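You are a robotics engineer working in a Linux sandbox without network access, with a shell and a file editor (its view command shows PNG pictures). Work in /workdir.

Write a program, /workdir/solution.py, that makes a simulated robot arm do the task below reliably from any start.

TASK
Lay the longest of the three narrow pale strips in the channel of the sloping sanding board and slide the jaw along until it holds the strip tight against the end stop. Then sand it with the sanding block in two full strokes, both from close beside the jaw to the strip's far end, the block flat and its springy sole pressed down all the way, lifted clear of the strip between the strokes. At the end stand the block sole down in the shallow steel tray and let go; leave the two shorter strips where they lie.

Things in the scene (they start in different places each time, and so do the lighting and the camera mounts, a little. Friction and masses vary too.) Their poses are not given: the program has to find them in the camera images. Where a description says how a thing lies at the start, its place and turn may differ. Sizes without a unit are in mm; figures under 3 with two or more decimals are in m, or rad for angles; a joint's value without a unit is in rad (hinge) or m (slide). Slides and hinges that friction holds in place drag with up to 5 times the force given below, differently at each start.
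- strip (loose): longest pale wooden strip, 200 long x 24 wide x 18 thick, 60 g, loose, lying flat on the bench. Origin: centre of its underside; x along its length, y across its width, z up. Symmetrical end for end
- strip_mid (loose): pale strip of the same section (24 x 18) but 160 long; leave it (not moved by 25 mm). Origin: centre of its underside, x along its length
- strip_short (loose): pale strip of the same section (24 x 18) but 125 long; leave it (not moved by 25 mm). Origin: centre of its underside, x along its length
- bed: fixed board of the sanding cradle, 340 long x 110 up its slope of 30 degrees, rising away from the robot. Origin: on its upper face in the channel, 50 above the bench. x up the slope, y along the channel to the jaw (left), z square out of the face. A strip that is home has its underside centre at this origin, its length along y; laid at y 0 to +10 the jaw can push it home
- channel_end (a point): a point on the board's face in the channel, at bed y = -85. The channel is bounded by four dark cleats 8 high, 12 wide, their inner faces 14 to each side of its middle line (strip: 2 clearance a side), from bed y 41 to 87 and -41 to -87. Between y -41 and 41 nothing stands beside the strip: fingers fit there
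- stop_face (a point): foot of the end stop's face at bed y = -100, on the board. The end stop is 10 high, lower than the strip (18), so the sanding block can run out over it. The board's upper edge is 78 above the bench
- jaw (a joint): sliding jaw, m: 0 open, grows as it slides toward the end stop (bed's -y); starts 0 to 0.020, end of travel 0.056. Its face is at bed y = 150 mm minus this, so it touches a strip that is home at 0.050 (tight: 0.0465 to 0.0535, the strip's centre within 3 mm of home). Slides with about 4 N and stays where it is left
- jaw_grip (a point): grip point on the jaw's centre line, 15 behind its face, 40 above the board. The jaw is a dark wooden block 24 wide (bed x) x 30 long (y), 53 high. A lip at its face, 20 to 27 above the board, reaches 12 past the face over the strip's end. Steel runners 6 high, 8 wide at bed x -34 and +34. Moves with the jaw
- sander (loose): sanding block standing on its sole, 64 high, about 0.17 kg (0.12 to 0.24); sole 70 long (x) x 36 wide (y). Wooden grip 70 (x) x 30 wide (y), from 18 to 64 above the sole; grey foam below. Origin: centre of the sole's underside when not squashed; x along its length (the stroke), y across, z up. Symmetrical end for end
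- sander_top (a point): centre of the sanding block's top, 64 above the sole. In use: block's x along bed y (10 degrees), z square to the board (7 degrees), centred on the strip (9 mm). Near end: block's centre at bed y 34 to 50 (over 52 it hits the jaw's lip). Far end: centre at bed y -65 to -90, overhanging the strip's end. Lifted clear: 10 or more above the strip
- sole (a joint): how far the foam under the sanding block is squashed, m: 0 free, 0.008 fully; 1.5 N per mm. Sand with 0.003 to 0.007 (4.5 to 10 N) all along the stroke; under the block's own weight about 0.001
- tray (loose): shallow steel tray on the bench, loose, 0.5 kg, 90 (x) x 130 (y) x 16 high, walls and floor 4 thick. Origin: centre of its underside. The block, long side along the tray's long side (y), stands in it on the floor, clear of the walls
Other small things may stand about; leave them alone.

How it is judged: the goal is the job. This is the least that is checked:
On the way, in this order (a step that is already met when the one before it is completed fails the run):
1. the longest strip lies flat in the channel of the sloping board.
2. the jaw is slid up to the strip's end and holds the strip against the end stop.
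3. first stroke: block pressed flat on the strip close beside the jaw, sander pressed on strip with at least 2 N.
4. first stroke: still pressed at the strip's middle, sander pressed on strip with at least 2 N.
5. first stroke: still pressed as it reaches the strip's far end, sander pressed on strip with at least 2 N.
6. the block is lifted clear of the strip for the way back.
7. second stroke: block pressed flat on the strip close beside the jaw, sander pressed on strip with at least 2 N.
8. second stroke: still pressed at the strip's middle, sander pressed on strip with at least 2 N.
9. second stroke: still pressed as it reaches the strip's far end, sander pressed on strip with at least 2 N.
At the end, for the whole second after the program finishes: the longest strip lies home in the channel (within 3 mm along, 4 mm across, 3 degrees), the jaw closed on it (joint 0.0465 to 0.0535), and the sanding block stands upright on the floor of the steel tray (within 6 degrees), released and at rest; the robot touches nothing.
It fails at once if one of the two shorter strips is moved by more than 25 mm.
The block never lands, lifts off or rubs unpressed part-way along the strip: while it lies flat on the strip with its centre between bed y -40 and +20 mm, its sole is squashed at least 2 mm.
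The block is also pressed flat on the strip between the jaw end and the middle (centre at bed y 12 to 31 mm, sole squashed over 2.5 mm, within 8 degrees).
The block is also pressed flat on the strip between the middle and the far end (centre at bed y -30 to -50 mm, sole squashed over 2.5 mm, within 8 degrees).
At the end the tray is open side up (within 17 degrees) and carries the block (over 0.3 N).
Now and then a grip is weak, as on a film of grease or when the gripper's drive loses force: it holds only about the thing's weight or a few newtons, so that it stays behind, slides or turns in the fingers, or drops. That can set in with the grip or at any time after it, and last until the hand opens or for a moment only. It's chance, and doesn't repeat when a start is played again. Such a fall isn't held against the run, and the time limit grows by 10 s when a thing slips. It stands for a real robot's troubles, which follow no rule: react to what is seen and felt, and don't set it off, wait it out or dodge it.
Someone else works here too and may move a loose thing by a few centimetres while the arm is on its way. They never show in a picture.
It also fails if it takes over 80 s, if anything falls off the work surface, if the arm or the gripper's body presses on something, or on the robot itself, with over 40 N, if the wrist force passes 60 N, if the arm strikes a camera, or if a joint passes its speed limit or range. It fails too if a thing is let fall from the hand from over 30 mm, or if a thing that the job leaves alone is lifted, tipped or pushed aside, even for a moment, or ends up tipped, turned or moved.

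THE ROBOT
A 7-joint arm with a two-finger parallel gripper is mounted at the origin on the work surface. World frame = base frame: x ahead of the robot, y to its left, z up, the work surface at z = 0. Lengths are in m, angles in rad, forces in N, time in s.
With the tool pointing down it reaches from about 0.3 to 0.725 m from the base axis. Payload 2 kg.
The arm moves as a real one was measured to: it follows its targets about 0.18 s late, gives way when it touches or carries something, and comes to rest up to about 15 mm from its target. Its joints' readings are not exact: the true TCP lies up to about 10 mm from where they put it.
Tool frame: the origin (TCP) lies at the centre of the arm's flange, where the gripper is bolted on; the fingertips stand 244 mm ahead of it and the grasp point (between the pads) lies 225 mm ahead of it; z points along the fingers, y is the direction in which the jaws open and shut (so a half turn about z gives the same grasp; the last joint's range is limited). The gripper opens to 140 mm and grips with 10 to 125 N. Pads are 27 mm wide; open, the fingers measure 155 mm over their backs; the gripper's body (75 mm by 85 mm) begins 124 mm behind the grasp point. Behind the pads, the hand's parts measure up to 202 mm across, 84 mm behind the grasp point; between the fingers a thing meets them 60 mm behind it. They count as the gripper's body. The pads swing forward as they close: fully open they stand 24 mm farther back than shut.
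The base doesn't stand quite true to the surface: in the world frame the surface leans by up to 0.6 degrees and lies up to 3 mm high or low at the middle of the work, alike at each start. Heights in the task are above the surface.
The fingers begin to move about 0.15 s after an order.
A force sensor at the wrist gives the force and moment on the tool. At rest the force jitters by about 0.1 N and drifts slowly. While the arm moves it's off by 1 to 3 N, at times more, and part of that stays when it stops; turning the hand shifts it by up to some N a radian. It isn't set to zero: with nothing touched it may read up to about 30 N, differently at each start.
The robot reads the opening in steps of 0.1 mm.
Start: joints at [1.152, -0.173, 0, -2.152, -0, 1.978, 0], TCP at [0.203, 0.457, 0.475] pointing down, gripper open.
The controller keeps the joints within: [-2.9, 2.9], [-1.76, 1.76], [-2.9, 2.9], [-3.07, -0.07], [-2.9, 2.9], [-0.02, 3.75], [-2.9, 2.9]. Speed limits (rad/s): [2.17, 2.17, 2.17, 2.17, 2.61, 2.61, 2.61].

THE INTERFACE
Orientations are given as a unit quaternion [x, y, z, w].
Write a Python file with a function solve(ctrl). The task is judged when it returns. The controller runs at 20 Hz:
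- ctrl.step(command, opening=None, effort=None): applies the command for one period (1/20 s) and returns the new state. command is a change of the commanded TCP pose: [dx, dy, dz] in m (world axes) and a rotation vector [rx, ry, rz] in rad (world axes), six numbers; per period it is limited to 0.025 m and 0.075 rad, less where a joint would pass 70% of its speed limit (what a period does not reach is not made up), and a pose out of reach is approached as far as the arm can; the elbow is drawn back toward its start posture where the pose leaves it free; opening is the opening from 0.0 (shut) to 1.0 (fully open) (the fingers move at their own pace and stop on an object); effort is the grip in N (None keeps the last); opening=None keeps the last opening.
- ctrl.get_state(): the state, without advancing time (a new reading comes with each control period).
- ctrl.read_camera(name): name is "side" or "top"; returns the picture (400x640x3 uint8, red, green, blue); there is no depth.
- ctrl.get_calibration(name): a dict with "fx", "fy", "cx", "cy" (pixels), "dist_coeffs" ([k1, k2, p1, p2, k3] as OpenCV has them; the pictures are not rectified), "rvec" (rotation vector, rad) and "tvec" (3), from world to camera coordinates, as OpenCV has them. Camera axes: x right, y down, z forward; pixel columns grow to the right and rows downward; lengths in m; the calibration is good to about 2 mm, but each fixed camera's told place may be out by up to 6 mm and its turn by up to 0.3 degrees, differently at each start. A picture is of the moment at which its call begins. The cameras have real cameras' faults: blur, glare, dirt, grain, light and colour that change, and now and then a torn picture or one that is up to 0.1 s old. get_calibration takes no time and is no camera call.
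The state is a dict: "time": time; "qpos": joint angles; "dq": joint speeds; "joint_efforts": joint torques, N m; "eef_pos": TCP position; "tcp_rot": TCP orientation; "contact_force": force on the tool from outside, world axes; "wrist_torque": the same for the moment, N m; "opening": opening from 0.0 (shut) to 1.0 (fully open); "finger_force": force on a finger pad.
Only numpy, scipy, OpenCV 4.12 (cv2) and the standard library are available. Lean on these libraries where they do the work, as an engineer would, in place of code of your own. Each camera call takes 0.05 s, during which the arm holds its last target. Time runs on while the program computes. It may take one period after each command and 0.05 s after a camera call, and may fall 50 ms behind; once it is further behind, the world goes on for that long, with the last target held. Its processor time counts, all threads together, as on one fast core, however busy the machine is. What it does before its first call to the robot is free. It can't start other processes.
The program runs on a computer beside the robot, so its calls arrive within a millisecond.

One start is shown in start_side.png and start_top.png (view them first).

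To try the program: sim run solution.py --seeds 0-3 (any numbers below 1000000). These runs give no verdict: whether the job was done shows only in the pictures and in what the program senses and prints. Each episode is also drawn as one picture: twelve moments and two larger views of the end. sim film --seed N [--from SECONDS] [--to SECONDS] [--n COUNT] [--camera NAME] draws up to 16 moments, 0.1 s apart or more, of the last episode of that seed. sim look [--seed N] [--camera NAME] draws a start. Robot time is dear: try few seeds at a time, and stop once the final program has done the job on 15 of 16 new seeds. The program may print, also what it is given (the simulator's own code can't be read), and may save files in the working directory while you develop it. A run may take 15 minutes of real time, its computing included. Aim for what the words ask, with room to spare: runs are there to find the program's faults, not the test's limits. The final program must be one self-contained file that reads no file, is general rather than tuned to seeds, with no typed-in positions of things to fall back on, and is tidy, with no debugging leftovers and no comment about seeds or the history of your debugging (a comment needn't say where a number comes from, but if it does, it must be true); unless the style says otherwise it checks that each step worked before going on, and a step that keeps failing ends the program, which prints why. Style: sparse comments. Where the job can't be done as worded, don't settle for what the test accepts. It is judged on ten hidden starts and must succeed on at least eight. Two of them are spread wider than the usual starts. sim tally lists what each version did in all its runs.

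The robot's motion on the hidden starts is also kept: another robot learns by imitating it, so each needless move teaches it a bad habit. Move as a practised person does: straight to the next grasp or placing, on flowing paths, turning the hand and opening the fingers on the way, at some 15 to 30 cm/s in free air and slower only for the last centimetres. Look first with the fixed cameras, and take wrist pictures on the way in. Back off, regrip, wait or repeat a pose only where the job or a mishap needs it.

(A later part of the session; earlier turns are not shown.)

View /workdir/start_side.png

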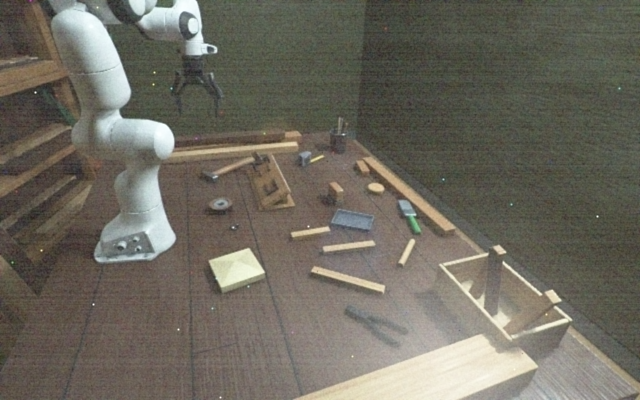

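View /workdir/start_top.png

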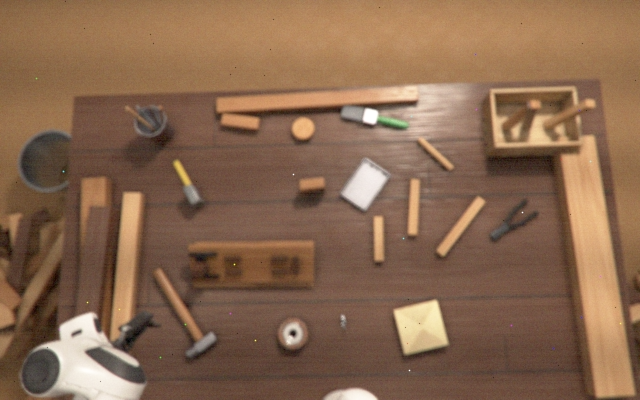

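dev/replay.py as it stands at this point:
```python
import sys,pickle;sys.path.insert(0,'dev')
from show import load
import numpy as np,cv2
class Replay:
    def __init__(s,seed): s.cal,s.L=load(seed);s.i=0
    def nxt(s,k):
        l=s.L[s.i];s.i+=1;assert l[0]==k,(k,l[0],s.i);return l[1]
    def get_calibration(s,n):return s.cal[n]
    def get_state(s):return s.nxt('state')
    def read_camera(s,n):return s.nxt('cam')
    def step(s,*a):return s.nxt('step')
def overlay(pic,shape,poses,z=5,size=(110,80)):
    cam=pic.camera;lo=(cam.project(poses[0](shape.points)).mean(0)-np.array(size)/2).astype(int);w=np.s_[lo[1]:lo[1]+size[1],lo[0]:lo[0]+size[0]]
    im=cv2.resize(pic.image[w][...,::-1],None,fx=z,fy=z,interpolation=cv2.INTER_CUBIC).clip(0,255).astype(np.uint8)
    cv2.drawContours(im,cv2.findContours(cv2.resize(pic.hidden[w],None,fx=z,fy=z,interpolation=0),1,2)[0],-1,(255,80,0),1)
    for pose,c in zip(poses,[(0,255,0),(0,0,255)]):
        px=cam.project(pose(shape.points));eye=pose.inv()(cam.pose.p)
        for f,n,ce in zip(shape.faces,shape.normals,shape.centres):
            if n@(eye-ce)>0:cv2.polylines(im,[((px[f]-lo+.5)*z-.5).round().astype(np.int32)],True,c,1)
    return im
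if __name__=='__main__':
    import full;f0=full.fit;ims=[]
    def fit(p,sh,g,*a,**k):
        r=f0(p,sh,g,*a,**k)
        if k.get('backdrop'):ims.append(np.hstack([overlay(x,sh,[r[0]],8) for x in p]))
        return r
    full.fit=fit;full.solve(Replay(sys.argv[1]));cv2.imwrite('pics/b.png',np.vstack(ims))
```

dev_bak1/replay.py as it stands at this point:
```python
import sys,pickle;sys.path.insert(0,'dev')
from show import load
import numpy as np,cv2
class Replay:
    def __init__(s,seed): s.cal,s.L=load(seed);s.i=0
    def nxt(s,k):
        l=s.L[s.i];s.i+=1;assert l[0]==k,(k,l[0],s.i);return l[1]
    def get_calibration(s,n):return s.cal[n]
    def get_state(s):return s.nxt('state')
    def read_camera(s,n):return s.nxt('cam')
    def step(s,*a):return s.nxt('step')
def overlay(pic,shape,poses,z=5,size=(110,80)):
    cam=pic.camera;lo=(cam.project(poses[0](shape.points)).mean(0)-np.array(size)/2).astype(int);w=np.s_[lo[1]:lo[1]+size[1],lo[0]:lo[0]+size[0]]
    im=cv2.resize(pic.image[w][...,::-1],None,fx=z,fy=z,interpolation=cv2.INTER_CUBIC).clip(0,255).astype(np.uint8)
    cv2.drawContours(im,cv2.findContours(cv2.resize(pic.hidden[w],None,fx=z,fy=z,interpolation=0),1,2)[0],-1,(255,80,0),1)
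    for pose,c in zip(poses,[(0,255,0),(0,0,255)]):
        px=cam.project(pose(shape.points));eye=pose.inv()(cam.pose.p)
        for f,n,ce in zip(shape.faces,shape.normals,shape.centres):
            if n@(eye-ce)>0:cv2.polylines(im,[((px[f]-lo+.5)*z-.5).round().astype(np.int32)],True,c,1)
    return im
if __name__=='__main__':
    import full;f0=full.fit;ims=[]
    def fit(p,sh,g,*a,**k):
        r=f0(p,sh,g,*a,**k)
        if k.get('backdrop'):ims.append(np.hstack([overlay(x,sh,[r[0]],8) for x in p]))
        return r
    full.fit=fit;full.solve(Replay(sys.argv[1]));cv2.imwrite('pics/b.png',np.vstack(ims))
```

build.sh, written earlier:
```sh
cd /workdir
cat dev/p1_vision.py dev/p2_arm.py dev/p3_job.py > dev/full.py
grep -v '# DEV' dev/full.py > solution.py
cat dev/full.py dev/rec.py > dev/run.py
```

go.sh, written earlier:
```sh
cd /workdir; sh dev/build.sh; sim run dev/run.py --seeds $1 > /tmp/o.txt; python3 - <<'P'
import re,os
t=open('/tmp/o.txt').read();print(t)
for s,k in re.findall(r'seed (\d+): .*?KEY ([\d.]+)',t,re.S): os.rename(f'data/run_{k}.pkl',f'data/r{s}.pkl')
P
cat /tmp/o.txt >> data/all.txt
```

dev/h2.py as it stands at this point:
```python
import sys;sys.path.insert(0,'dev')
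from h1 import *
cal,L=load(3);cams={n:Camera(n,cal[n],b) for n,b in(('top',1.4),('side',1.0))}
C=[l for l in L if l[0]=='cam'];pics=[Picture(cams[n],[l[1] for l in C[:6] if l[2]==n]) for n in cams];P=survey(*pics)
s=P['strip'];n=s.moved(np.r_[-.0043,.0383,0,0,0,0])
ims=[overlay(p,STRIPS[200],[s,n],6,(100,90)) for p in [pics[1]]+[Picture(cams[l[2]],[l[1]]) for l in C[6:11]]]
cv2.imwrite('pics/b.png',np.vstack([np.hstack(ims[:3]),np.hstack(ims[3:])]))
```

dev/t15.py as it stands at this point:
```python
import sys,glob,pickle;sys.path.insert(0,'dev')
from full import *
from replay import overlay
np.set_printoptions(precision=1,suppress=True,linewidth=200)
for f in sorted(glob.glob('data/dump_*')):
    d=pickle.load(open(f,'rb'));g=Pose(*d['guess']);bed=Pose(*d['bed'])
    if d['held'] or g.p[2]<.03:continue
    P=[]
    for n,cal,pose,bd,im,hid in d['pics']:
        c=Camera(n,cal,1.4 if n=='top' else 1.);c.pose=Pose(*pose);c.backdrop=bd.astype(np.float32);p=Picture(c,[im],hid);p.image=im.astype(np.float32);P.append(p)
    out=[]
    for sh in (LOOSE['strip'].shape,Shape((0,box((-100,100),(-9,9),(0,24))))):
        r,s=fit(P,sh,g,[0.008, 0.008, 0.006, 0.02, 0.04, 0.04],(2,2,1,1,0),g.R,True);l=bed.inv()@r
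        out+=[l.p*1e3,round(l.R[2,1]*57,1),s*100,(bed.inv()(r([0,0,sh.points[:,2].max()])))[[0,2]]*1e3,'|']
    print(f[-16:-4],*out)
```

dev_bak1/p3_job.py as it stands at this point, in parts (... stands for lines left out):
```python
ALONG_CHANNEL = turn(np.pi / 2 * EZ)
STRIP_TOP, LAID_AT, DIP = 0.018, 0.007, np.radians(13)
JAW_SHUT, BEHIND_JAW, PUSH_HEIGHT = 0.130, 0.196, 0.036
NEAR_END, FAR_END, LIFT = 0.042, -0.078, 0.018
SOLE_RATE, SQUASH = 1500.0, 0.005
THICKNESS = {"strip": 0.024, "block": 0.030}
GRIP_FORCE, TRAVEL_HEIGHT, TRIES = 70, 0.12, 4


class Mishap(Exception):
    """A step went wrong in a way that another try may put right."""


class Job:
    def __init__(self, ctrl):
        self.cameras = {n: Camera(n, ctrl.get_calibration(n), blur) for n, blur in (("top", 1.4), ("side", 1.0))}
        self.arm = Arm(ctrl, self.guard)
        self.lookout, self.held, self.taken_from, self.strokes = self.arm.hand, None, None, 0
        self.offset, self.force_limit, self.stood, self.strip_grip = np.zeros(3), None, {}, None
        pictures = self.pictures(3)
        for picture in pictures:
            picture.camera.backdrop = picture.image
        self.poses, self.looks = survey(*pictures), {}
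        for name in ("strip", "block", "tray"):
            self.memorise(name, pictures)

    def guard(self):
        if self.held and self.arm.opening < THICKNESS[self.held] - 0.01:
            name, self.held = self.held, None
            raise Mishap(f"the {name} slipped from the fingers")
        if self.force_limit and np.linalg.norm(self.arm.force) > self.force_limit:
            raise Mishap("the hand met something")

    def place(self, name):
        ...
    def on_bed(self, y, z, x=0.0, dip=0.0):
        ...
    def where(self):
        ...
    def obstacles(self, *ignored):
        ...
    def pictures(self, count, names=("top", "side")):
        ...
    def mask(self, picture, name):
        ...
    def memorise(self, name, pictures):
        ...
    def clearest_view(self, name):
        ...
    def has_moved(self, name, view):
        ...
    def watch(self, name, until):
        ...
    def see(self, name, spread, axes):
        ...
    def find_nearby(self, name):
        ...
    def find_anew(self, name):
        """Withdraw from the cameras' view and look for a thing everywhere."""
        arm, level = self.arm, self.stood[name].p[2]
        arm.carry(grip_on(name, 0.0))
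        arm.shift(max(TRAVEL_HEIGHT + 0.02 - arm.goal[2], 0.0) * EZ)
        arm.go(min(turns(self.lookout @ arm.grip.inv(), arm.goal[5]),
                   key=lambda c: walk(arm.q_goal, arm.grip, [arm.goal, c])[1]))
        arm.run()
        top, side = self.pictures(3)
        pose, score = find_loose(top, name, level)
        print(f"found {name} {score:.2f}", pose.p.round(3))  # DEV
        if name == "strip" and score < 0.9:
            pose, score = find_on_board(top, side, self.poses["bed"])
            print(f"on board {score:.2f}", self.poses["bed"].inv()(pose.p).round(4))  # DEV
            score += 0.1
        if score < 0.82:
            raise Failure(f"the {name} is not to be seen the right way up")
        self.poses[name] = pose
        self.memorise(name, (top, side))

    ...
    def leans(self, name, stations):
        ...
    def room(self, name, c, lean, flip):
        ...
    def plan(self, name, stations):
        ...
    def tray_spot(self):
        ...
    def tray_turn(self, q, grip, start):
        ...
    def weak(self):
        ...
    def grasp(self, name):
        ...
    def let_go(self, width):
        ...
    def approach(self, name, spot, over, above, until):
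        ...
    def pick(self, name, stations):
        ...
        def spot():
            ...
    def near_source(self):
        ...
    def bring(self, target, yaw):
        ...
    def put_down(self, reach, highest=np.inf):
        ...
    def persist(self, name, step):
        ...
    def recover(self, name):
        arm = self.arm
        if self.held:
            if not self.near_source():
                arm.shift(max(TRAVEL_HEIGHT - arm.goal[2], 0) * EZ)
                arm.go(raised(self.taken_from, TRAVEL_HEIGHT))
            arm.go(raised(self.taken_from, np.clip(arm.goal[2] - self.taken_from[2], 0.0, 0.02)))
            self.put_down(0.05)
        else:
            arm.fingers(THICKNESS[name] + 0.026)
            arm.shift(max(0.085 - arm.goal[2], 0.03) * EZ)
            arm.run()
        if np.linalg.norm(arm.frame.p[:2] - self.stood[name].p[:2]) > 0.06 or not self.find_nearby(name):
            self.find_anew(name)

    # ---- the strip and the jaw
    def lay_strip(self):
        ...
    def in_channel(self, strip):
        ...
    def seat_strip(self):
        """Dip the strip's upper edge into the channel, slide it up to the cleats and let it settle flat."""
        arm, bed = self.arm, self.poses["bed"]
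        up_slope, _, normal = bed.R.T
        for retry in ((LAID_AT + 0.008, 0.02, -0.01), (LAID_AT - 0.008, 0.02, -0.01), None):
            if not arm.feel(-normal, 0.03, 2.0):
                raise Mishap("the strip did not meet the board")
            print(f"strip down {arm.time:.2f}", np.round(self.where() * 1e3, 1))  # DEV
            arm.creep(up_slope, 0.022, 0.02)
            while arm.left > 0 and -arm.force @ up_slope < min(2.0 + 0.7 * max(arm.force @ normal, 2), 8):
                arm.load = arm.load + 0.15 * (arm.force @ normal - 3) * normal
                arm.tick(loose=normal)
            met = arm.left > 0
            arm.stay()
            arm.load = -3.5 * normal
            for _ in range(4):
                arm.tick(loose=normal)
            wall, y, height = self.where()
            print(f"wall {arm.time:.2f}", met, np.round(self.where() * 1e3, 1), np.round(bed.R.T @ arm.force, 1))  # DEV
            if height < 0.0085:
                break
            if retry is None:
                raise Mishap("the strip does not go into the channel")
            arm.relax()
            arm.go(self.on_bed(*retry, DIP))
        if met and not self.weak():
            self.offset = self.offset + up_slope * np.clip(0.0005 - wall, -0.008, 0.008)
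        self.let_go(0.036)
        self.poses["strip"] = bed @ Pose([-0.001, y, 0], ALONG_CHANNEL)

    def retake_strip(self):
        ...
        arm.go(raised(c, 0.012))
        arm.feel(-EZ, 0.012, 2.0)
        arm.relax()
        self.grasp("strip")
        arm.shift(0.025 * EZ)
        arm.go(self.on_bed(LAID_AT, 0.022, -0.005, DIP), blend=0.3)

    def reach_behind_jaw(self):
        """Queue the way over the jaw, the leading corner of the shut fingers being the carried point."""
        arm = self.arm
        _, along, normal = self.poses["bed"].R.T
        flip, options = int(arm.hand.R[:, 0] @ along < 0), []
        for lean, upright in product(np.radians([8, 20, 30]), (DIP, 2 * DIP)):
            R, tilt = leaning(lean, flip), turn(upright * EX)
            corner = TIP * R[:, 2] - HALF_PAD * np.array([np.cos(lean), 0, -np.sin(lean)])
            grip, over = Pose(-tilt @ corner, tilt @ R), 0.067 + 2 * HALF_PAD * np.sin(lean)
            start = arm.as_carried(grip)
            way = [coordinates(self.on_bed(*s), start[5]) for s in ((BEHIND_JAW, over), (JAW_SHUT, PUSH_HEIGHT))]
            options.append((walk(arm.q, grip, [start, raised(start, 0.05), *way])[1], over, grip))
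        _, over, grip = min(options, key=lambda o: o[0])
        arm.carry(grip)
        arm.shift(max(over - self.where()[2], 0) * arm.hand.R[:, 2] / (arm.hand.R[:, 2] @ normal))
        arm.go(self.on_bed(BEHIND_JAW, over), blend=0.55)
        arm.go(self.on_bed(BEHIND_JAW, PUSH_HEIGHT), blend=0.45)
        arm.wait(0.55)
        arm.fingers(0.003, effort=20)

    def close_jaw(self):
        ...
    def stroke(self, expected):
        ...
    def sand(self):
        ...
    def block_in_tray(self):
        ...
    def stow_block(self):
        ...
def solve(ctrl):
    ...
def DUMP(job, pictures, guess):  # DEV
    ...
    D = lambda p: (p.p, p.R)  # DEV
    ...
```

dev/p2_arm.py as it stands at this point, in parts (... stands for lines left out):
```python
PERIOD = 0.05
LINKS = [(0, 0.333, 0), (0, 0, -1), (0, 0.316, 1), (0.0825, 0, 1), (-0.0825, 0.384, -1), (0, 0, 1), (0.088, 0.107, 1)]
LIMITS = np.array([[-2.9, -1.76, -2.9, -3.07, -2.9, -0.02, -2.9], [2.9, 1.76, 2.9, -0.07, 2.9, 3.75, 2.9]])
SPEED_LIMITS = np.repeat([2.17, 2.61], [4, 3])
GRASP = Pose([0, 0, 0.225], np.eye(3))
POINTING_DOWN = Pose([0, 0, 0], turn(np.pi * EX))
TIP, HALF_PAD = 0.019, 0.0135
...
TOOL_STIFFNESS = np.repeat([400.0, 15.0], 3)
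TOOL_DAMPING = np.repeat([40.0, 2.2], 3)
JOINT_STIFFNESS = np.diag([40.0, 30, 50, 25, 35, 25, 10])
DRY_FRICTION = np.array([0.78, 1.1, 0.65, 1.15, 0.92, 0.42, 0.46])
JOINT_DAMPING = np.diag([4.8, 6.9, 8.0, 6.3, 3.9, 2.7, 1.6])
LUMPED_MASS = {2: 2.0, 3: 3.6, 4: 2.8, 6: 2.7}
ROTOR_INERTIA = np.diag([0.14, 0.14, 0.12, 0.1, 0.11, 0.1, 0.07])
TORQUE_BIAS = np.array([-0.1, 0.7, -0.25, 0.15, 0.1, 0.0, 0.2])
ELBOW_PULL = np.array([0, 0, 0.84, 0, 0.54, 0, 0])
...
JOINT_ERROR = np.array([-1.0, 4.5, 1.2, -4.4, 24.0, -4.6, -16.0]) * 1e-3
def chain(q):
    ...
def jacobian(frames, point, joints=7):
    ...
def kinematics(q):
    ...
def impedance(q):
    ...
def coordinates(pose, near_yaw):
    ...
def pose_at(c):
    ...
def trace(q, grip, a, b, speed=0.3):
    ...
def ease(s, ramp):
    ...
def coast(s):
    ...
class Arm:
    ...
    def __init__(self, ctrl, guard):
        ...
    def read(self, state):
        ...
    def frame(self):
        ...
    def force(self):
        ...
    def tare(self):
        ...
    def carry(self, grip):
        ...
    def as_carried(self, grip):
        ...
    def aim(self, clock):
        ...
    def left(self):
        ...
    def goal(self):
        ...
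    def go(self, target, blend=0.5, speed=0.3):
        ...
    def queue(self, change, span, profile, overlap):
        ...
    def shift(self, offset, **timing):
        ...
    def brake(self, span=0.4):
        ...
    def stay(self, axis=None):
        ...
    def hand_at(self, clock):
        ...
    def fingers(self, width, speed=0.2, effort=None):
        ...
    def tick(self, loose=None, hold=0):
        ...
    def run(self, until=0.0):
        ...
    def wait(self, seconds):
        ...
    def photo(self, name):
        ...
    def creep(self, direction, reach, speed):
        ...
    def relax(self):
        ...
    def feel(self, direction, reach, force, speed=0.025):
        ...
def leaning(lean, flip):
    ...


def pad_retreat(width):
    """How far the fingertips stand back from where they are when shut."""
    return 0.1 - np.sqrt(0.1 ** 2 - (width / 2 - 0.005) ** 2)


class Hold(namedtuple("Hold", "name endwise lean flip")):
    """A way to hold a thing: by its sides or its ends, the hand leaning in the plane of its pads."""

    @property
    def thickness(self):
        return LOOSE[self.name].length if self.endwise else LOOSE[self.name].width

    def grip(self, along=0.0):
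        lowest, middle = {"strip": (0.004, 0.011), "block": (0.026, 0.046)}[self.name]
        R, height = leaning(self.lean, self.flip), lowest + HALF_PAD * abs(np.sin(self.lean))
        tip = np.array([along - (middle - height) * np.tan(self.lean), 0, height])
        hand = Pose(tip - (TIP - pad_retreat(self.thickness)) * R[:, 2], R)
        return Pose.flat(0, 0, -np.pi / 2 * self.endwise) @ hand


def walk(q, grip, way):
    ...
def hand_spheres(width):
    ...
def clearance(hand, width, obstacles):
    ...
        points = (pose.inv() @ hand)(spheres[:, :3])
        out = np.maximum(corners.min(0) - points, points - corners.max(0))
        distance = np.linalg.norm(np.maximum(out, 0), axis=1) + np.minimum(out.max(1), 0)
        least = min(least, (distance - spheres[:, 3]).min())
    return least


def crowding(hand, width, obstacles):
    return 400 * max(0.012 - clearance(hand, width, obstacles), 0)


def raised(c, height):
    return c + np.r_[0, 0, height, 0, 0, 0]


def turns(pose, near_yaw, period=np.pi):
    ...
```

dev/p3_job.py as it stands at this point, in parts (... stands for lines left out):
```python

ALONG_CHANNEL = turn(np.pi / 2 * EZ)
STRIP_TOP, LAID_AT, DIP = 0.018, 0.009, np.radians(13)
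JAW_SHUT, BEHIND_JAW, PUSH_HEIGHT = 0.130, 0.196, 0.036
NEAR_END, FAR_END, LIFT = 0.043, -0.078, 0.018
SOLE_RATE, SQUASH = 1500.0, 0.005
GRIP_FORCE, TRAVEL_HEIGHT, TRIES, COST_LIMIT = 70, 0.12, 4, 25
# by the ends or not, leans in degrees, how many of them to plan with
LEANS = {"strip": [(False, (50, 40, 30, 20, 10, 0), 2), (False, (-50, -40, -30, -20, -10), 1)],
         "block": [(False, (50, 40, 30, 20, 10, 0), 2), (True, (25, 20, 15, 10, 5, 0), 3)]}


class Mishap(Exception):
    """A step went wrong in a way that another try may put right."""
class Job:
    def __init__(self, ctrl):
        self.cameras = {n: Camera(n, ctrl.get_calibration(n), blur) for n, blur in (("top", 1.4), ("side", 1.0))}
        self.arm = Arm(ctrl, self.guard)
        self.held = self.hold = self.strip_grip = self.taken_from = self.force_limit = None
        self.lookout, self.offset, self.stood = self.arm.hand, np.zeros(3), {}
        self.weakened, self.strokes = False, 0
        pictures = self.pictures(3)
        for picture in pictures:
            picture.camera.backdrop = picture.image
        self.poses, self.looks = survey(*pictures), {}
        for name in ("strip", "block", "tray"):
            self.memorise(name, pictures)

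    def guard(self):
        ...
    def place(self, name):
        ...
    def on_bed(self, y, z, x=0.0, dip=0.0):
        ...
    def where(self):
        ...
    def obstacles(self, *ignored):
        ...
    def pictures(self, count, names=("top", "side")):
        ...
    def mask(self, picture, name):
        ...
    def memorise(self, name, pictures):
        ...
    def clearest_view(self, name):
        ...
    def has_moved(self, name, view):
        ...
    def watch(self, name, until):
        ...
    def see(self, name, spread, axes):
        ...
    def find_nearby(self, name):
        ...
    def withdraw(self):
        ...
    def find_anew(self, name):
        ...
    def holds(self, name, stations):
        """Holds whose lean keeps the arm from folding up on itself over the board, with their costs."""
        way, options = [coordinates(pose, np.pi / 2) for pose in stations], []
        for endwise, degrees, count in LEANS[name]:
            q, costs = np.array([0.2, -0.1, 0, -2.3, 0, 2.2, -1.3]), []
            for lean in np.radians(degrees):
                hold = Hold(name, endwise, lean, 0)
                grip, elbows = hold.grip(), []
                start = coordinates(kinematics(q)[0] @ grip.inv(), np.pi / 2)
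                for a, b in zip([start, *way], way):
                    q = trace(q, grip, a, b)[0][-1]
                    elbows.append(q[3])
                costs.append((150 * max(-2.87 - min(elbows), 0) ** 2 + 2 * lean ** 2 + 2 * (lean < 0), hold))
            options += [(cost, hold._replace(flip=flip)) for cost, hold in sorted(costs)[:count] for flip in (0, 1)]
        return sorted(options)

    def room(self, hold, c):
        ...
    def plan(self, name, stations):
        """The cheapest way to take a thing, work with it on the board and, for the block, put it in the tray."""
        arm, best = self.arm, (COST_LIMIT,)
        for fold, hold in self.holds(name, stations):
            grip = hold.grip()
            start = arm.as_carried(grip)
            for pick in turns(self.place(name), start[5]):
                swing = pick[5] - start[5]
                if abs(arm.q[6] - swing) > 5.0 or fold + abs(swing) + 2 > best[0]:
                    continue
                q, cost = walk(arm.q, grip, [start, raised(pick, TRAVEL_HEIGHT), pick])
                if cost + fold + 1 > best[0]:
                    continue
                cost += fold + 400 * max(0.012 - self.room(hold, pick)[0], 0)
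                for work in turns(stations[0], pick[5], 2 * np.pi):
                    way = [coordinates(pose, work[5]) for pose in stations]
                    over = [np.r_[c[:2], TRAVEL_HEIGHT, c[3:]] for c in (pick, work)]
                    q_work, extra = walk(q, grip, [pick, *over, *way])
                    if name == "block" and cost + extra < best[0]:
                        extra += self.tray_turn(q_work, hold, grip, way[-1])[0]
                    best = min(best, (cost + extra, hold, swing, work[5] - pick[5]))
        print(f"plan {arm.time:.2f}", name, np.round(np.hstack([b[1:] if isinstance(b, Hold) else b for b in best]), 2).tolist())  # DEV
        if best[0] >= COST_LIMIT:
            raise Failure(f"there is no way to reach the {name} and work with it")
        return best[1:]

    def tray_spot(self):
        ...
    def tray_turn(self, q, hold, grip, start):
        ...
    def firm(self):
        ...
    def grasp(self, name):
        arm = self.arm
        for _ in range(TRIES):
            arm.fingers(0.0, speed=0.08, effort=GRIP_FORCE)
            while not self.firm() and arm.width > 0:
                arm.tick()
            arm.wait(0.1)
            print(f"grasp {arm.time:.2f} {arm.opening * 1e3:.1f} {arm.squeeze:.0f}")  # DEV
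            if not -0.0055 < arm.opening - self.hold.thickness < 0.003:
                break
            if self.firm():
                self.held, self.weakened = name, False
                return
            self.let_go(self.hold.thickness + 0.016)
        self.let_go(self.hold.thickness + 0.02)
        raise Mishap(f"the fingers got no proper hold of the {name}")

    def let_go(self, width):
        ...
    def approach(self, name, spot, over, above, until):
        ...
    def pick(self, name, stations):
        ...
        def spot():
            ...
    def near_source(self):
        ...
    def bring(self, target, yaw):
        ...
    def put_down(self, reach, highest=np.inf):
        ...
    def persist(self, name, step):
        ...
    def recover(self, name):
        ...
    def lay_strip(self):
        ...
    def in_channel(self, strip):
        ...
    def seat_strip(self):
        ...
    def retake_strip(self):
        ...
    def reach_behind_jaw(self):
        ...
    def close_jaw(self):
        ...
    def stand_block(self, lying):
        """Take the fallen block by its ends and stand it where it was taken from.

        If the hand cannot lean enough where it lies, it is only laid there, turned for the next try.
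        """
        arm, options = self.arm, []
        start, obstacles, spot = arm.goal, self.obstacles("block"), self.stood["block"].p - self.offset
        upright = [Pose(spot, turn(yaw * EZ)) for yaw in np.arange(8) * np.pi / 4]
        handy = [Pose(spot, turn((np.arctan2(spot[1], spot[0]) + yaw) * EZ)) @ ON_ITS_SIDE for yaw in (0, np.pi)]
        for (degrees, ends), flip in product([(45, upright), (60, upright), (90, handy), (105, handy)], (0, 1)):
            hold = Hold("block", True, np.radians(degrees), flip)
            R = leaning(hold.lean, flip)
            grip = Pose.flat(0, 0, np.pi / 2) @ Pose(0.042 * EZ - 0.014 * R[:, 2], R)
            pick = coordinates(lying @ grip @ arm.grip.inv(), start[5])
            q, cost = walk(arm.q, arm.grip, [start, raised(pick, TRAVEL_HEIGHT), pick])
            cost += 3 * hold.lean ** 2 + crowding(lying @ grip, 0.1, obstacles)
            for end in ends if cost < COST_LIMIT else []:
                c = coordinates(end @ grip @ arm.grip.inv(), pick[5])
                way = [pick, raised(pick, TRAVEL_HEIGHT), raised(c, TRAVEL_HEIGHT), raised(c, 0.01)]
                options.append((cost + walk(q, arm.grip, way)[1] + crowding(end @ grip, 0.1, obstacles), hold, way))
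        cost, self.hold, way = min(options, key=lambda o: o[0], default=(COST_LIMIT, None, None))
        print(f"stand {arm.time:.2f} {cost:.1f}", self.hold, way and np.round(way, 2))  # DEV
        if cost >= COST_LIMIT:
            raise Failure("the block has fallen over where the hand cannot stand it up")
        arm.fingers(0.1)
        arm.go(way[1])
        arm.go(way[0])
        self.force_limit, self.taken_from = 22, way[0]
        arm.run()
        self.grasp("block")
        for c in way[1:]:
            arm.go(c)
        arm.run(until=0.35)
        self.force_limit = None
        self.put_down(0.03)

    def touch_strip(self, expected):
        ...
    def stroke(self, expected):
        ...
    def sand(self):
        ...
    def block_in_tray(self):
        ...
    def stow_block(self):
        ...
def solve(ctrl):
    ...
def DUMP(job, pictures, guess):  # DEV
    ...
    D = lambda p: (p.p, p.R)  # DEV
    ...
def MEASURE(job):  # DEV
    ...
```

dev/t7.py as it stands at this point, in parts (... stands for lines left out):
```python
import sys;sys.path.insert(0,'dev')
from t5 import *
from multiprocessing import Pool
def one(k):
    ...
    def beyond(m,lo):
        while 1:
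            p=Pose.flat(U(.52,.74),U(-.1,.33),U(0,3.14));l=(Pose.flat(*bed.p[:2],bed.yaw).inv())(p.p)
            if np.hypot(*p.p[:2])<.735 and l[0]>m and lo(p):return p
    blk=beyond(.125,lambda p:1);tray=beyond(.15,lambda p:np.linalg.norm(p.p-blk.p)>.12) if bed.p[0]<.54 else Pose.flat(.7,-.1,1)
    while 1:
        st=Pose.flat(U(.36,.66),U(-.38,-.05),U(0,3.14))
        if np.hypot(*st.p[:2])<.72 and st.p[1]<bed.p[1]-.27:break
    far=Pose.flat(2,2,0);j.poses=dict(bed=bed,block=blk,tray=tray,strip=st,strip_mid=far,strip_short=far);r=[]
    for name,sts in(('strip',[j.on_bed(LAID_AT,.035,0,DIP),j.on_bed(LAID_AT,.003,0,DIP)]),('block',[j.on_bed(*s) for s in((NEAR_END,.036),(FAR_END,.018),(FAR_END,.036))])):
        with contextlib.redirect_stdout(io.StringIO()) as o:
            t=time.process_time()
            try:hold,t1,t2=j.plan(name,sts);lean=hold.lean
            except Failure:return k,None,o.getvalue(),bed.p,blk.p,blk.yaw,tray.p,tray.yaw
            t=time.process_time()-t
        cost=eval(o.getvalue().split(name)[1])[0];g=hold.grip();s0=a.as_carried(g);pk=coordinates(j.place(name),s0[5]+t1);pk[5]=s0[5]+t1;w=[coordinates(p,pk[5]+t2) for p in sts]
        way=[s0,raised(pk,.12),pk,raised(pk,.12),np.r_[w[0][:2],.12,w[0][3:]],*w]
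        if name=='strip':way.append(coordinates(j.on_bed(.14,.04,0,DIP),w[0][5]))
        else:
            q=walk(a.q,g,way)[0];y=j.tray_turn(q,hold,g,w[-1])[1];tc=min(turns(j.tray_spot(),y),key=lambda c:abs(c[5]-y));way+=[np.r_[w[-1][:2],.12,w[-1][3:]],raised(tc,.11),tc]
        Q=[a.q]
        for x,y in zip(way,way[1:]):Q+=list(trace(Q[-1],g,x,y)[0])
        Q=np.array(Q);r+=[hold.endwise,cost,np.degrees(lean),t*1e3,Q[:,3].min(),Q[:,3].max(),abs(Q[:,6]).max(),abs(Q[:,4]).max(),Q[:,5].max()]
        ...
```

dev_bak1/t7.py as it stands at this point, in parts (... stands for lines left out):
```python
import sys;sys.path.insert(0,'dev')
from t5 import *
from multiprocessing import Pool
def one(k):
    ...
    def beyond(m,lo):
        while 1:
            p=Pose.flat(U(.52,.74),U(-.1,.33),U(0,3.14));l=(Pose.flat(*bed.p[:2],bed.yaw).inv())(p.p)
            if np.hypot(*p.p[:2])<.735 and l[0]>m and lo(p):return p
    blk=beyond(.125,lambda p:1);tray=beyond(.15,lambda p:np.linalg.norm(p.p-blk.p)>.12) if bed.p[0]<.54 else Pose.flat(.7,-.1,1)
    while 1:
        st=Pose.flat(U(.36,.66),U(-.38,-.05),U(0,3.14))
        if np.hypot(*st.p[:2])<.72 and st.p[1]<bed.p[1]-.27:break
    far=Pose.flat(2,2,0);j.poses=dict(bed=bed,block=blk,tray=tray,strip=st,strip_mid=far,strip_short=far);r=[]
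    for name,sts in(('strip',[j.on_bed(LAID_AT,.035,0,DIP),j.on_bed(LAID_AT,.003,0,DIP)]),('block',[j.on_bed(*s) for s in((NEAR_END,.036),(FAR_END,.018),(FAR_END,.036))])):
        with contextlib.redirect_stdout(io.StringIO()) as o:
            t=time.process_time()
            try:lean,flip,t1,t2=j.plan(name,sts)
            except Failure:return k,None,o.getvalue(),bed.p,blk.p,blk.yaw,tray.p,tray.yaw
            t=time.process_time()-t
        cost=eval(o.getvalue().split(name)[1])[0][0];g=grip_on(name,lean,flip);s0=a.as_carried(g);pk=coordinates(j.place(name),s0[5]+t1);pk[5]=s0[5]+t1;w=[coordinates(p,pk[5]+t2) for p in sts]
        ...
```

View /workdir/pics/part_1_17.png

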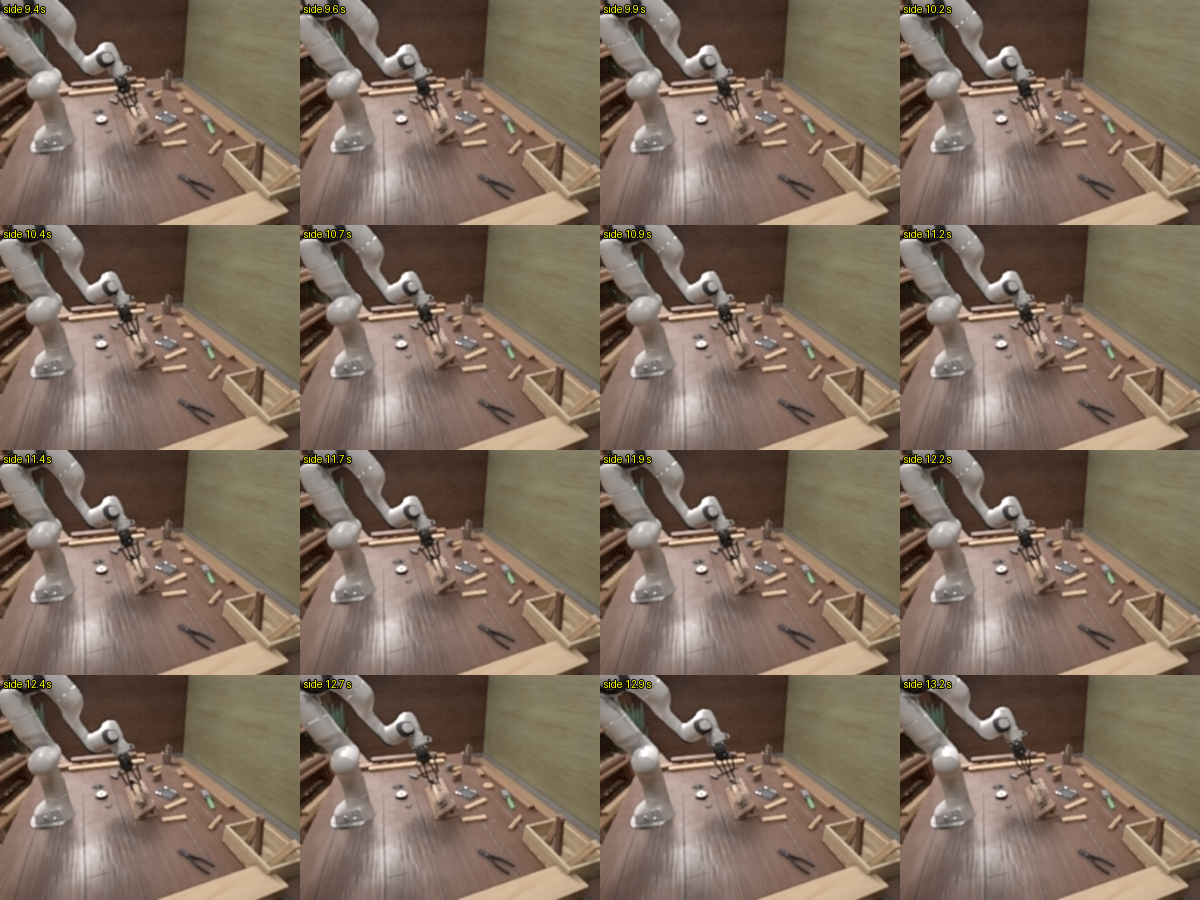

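```bash
cd /workdir && cat >> dev/t15.py <<'E'
    if f[-16:-4] in('1.3688_013.8','1.3844_014.4','1.3645_014.4'):
        r,s=fit(P,LOOSE['strip'].shape,g,[0.008, 0.008, 0.006, 0.02, 0.04, 0.04],(2,2,1,1,0),g.R,True)
        ims.append(np.hstack([overlay(p,LOOSE['strip'].shape,[r],8,(110,60)) for p in P]))
cv2.imwrite('pics/b.png',np.vstack(ims))
E
sed -i 's/^for f in sorted/ims=[]\nfor f in sorted/' dev/t15.py; OPENBLAS_NUM_THREADS=1 python3 dev/t15.py >/dev/null
```

View /workdir/pics/b.png

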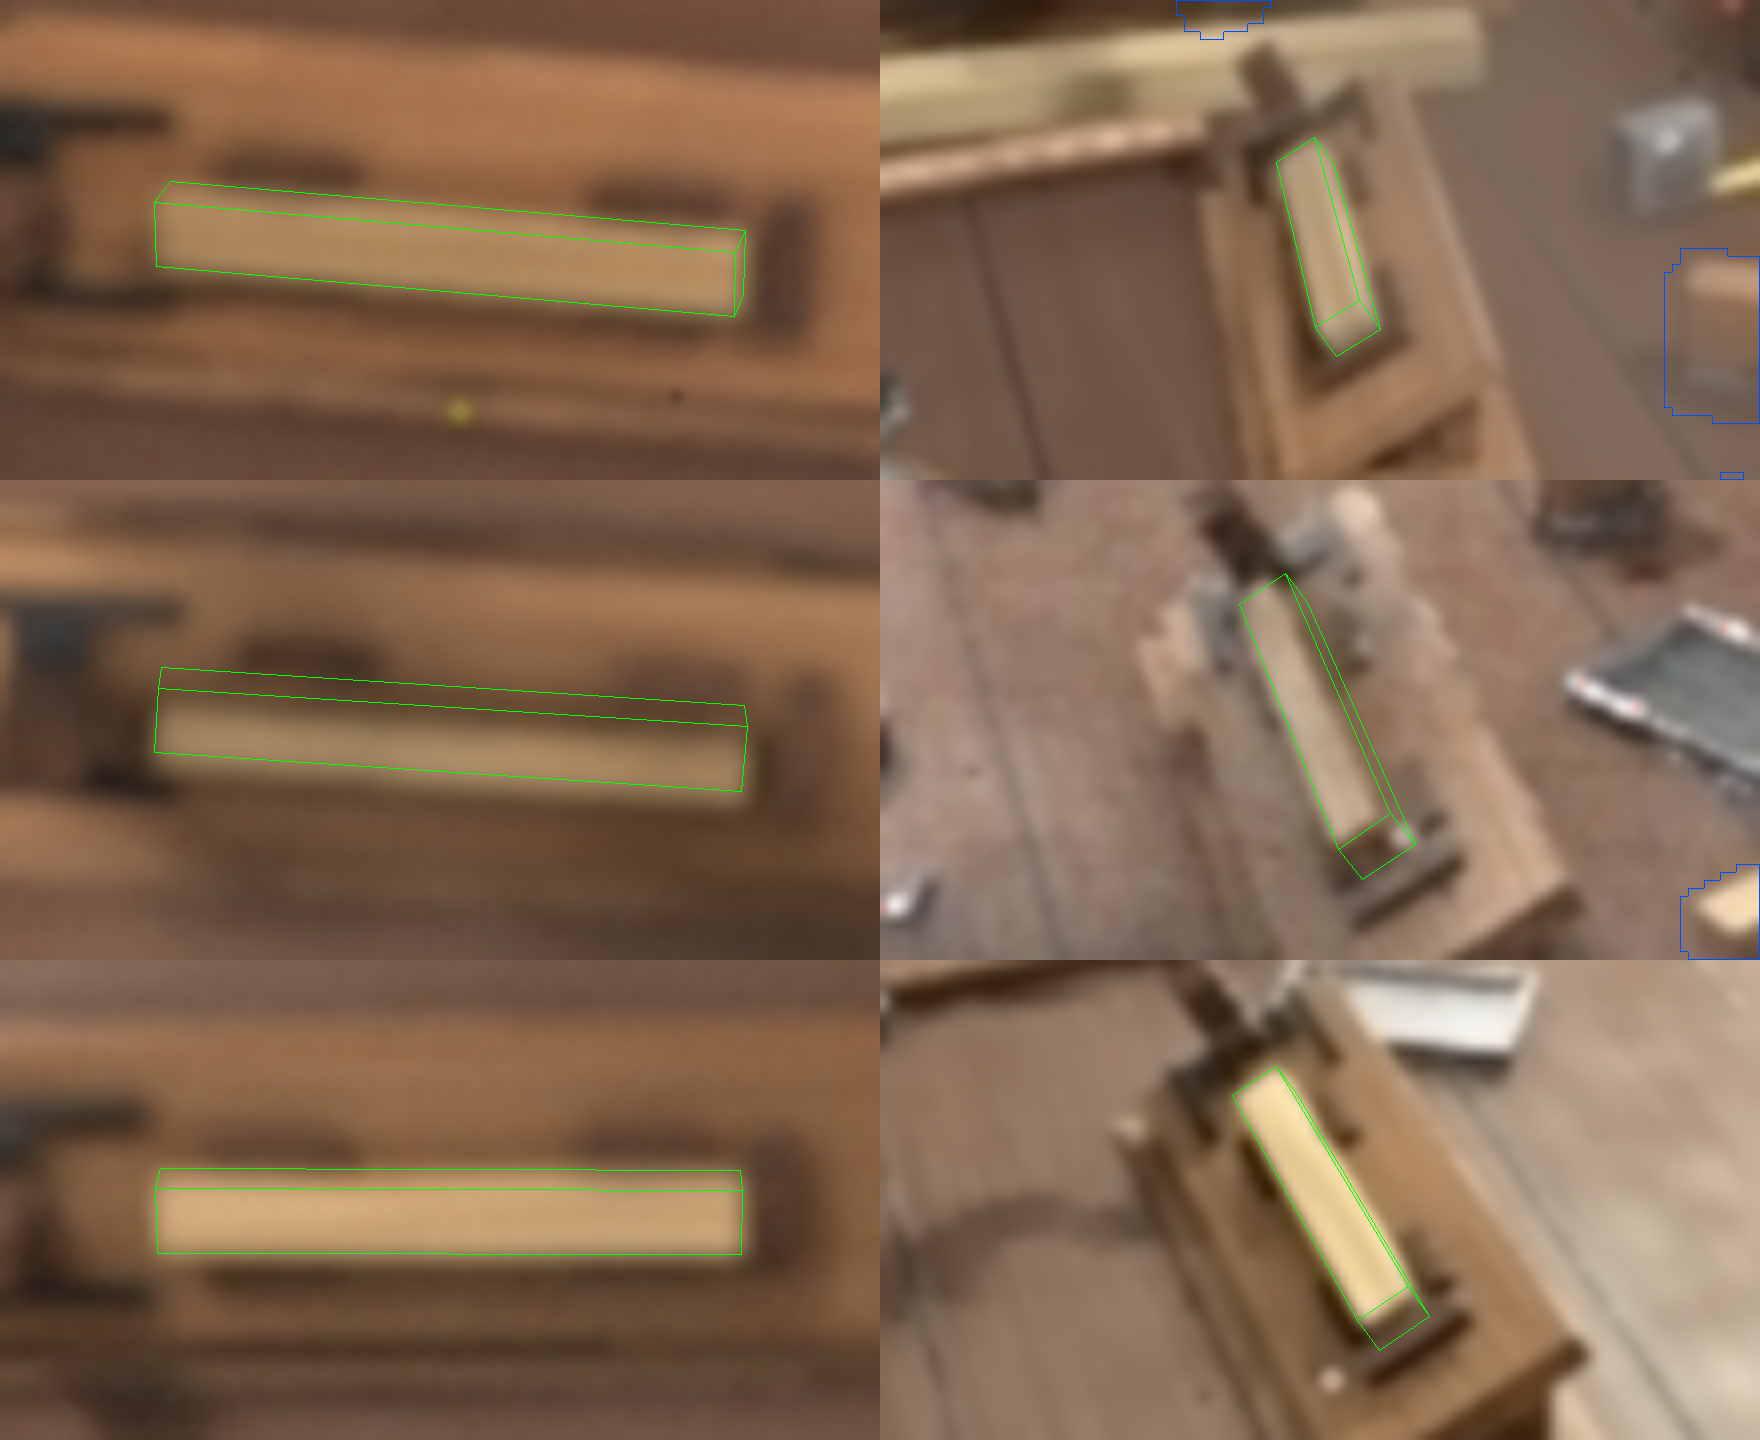

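```bash
cd /workdir && sed -i 's/self.let_go(0.036)/self.let_go(0.044)/' dev/p3_job.py && python3 - <<'E'
p=open('dev/rec.py').read()
p=p.replace("    r=Rec();","""    flags=open('dev/flags.txt').read().split()
    seat=Job.seat_strip; touch=Job.touch_strip
    def bad_seat(j):
        if 'askew' not in flags: return seat(j)
        flags.remove('askew'); a=j.arm; n=j.poses['bed'].R[:,2]
        a.go(j.on_bed(LAID_AT,0.019,0.002,0.1).moved(np.r_[0,0,0,0.11*n])); a.feel(-n,0.03,2.0); j.let_go(0.044)
        j.poses['strip']=j.poses['bed']@Pose([-0.001,LAID_AT,0],ALONG_CHANNEL); print('INJECT askew',a.time)
    def bad_touch(j,e):
        if 'lip' in flags:
            flags.remove('lip'); al=j.poses['bed'].R[:,1]; j.offset=j.offset-0.014*al; j.arm.go(j.on_bed(NEAR_END,0.038)); j.arm.run(); print('INJECT lip',j.arm.time)
        return touch(j,e)
    Job.seat_strip=bad_seat; Job.touch_strip=bad_touch
    r=Rec();""")
open('dev/rec.py','w').write(p)
E
echo measure askew lip > dev/flags.txt; printf '%s\n' "j.held=='block' and j.strokes==2 and z>0.1 and w[0]>0.1" > dev/faults.txt; sh dev/go.sh 17
```

```text
seed 17: ran (30.91 s, 1.01 s of it while the program computed)
  peaks (forces smoothed over 0.04 s; joint_speed as a share of its limit): {'wrist_N': 22.51, 'joint_speed': 0.43}
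  printed:
    KEY 1.3688
    plan 0.30 strip [5.31, 0.0, 0.35, 0.0, -0.23, 0.61]
    touch [-0.5  0.4 -2.5]
    grasp 6.55 19.8 69
    in hand [ 0.3  0.4 -0.1]
    INJECT askew 10.75
    check 12.35 -0.12
    12.3 s: the strip is not seen flat in the channel
    found 15.65 strip 0.95 [ 0.328 -0.008  0.001] fallen 0.00
    plan 15.65 strip [3.26, 0.0, 0.35, 0.0, 0.4, -0.02]
    touch [-0.   0.6  1.2]
    grasp 20.16 14.3 69
    20.7 s: the fingers got no proper hold of the strip
    nearby side 0.92 [-2.  3.  0.  0.  0.  0.]
    plan 21.96 strip [1.72, 0.0, 0.35, 0.0, 0.0, -0.02]
    touch [-0.3  0.4  0. ]
    grasp 24.58 14.3 69
    25.1 s: the fingers got no proper hold of the strip
    nearby side 0.90 [-2.  2.  0.  0.  0.  0.]
    plan 26.38 strip [1.73, 0.0, 0.35, 0.0, 0.0, -0.02]
    touch [-0.4  0.5 -0. ]
    grasp 29.01 14.3 69
    29.5 s: the fingers got no proper hold of the strip
    Stopped: the work with the strip keeps going wrong
seed 17 drawn, picture: /workdir/pics/film_54_17.png
1 run
```

```bash
cd /workdir && python3 - <<'E'
def sub(p,a,b,n=1):
    assert p.count(a)>=1,a
    return p.replace(a,b)
p=open('dev/p2_arm.py').read()
p=sub(p,'''"name endwise lean flip")):
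    """A way to hold a thing: by its sides or its ends, the hand leaning in the plane of its pads."""''','''"name across lean flip")):
    """A way to hold a thing: across its width, length or height, the hand leaning in the plane of its pads."""''')
p=sub(p,"return LOOSE[self.name].length if self.endwise else LOOSE[self.name].width","return getattr(LOOSE[self.name], self.across)")
p=sub(p,"return Pose.flat(0, 0, -np.pi / 2 * self.endwise) @ hand",'return Pose.flat(0, 0, -np.pi / 2) @ hand if self.across == "length" else hand')
open('dev/p2_arm.py','w').write(p)
p=open('dev/p3_job.py').read()
old=p[p.index('# by the ends or not'):p.index('class Mishap')]
p=p.replace(old,'''# held across, leans in degrees, how many of them to plan with
LEANS = {"strip": [("width", (50, 40, 30, 20, 10, 0), 2), ("width", (-50, -40, -30, -20, -10), 1)],
         "block": [("width", (50, 40, 30, 20, 10, 0), 2), ("length", (25, 20, 15, 10, 5, 0), 3)]}


''')
p=sub(p,"for endwise, degrees, count","for across, degrees, count")
p=sub(p,"Hold(name, endwise, lean, 0)","Hold(name, across, lean, 0)")
p=sub(p,'Hold("block", True,','Hold("block", "length",')
p=sub(p,"np.round(np.hstack([b[1:] if isinstance(b, Hold) else b for b in best]), 2).tolist())","best[1:2] and best[1].across, np.round(np.hstack([b[2:] if isinstance(b, Hold) else b for b in best]), 2).tolist())")
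p=sub(p,"self.weakened, self.strokes = False, 0","self.weakened, self.on_edge, self.strokes = False, False, 0")
p=sub(p,'''            if not -0.0055 < arm.opening - self.hold.thickness < 0.003:
                break
''','''            if not -0.0055 < arm.opening - self.hold.thickness < 0.003:
                self.on_edge = name == "strip" and 0.0125 < arm.opening < 0.017
                break
''')
p=sub(p,'''            self.put_down(0.05)
        else:
            arm.fingers(self.hold.thickness + 0.026)
            arm.shift(max(0.085 - arm.goal[2], 0.03) * EZ)
            arm.run()
''','''            self.put_down(0.05)
        elif self.on_edge:
            self.tip_strip()
            return self.find_anew(name)
        else:
            arm.fingers(self.hold.thickness + 0.026)
            arm.shift(max(0.085 - arm.goal[2], 0.03) * EZ)
            arm.run()
''')
p=sub(p,'''    def reach_behind_jaw(self):''','''    def tip_strip(self):
        """The strip between the fingers stands on edge: take it by its top and tip it flat where it first lay."""
        arm, options = self.arm, []
        self.hold, self.on_edge, self.taken_from = self.hold._replace(across="height"), False, arm.goal
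        arm.shift(0.011 * arm.frame.R[:, 2])
        arm.run()
        self.grasp("strip")
        arm.carry(Pose(0.011 * EZ, np.eye(3)) @ arm.grip)
        start, obstacles = arm.goal, self.obstacles("strip")
        for yaw, side in product((0, np.pi), (-1, 1)):
            rolled = self.first_place @ Pose.flat(0, 0, yaw) @ Pose([0, 0.018 * side, 0.015], turn(0.9 * side * EX))
            c = coordinates(rolled, start[5])
            way = [raised(start, TRAVEL_HEIGHT), raised(c, TRAVEL_HEIGHT), c]
            options.append((walk(arm.q, arm.grip, [start, *way])[1] + crowding(rolled @ arm.grip, 0.02, obstacles), way))
        cost, way = min(options, key=lambda o: o[0])
        print(f"tip {arm.time:.2f}", [round(o[0], 1) for o in options])  # DEV
        if cost >= COST_LIMIT:
            raise Failure("there is no room to tip the strip flat")
        for c in way:
            arm.go(c)
        if not arm.feel(-EZ, 0.025, 2.0):
            raise Mishap("the strip did not meet the bench")
        self.let_go(0.024)
        arm.shift(-0.05 * arm.hand.R[:, 2], speed=0.1)
        arm.run()

    def reach_behind_jaw(self):''')
p=sub(p,'''        for name in ("strip", "block", "tray"):
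            self.memorise''','''        self.first_places = dict(self.poses)
        for name in ("strip", "block", "tray"):
            self.memorise''')
p=sub(p,"rolled = self.first_place @",'rolled = self.first_places["strip"] @')
p=sub(p,'''self.obstacles("block"), self.stood["block"].p - self.offset''','''self.obstacles("block"), self.first_places["block"].p - self.offset''')
p=sub(p,"stand it where it was taken from.","stand it where it first stood.")
open('dev/p3_job.py','w').write(p)
t=open('dev/t7.py').read().replace("hold.endwise","hold.across=='length'").replace("eval(o.getvalue().split(name)[1])[0]","eval('['+o.getvalue().split('[')[1])[0]");open('dev/t7.py','w').write(t)
E
echo measure askew lip > dev/flags.txt; : > dev/faults.txt; sh dev/go.sh 17
```

```text
seed 17: stopped at 18.73 s: the force at the wrist passed 60 N (18.73 s, 0.98 s of it while the program computed)
  peaks (forces smoothed over 0.04 s; joint_speed as a share of its limit): {'wrist_N': 61.56, 'joint_speed': 0.43}
  printed:
    KEY 1.3688
    plan 0.30 strip width [5.31, 0.35, 0.0, -0.23, 0.61]
    touch [-0.5  0.4 -2.5]
    grasp 6.58 19.8 69
    in hand [ 0.3  0.4 -0.1]
    INJECT askew 10.7833
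    check 12.38 0.71
      at [-3.4 10.2  2. ] [-3.2 -0.7]
    12.4 s: the strip is not seen flat in the channel
    found 15.68 strip 0.93 [ 0.421 -0.013  0.001] fallen 0.00
    plan 15.68 strip width [14.99, 0.17, 0.0, 0.47, -0.09]
    18.6 s: the hand met something
seed 17 drawn, picture: /workdir/pics/film_55_17.png
1 run
```

```bash
cd /workdir && python3 - <<'E'
def sub(p,a,b,n=1):
    assert p.count(a)>=1,a
    return p.replace(a,b)
p=open('dev/p2_arm.py').read()
p=sub(p,'''def crowding(hand, width, obstacles):
    return 400 * max(0.012 - clearance(hand, width, obstacles), 0)
''','''def crowding(room):
    """The cost of having so little room."""
    return 400 * max(0.012 - room, 0) + 2000 * max(-room, 0)
''')
open('dev/p2_arm.py','w').write(p)
p=open('dev/p3_job.py').read()
p=sub(p,"400 * max(0.012 - self.room(hold, pick)[0], 0)","crowding(self.room(hold, pick)[0])")
import re
p,n=re.subn(r"crowding\(((?:pose_at\(c\)|lying|end|rolled) @ [^\n]*?obstacles)\)",r"crowding(clearance(\1))",p);print(n)
p=sub(p,'''        if name == "strip" and score < 0.9:
''','''        x, y, _ = self.poses["bed"].inv()(pose.p + 0.05 * EZ)
        if name == "strip" and (score < 0.85 or abs(x) < 0.06 and -0.16 < y < 0.19):
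''')
p=sub(p,'''        if self.force_limit and np.linalg.norm(self.arm.force) > self.force_limit:
''','''        if self.force_limit and np.linalg.norm(self.arm.force) > self.force_limit:
            self.arm.stay()
''')
open('dev/p3_job.py','w').write(p)
E
sh dev/build.sh; cat > dev/t16.py <<'E'
import sys;sys.path.insert(0,'dev')
from replay import *
from full import *
np.set_printoptions(precision=1,suppress=True,linewidth=200)
r=Replay(17);j=Job(r);L=r.L;I=[i for i in range(10,len(L)-12) if all(L[i+2*k][0]=='cam' for k in range(6))]
C=[L[I[0]+2*k] for k in range(6)];P=[Picture(j.cameras[n],[l[1] for l in C if l[2]==n]) for n in('top','side')]
p,s=find_on_board(*P,j.poses['bed']);l=j.poses['bed'].inv()@p;print(s,l.p*1e3,l.R*57)
cv2.imwrite('pics/b.png',np.hstack([overlay(x,LOOSE['strip'].shape,[p],8,(110,70)) for x in P]))
E
python3 dev/t16.py
```

View /workdir/pics/b.png

```text
4
0.9340528052446828 [-9.  10.1  4.9] [[ -4.2 -56.7   3.6]
 [ 56.8  -4.3  -1.4]
 [  1.7   3.4  56.9]]
```

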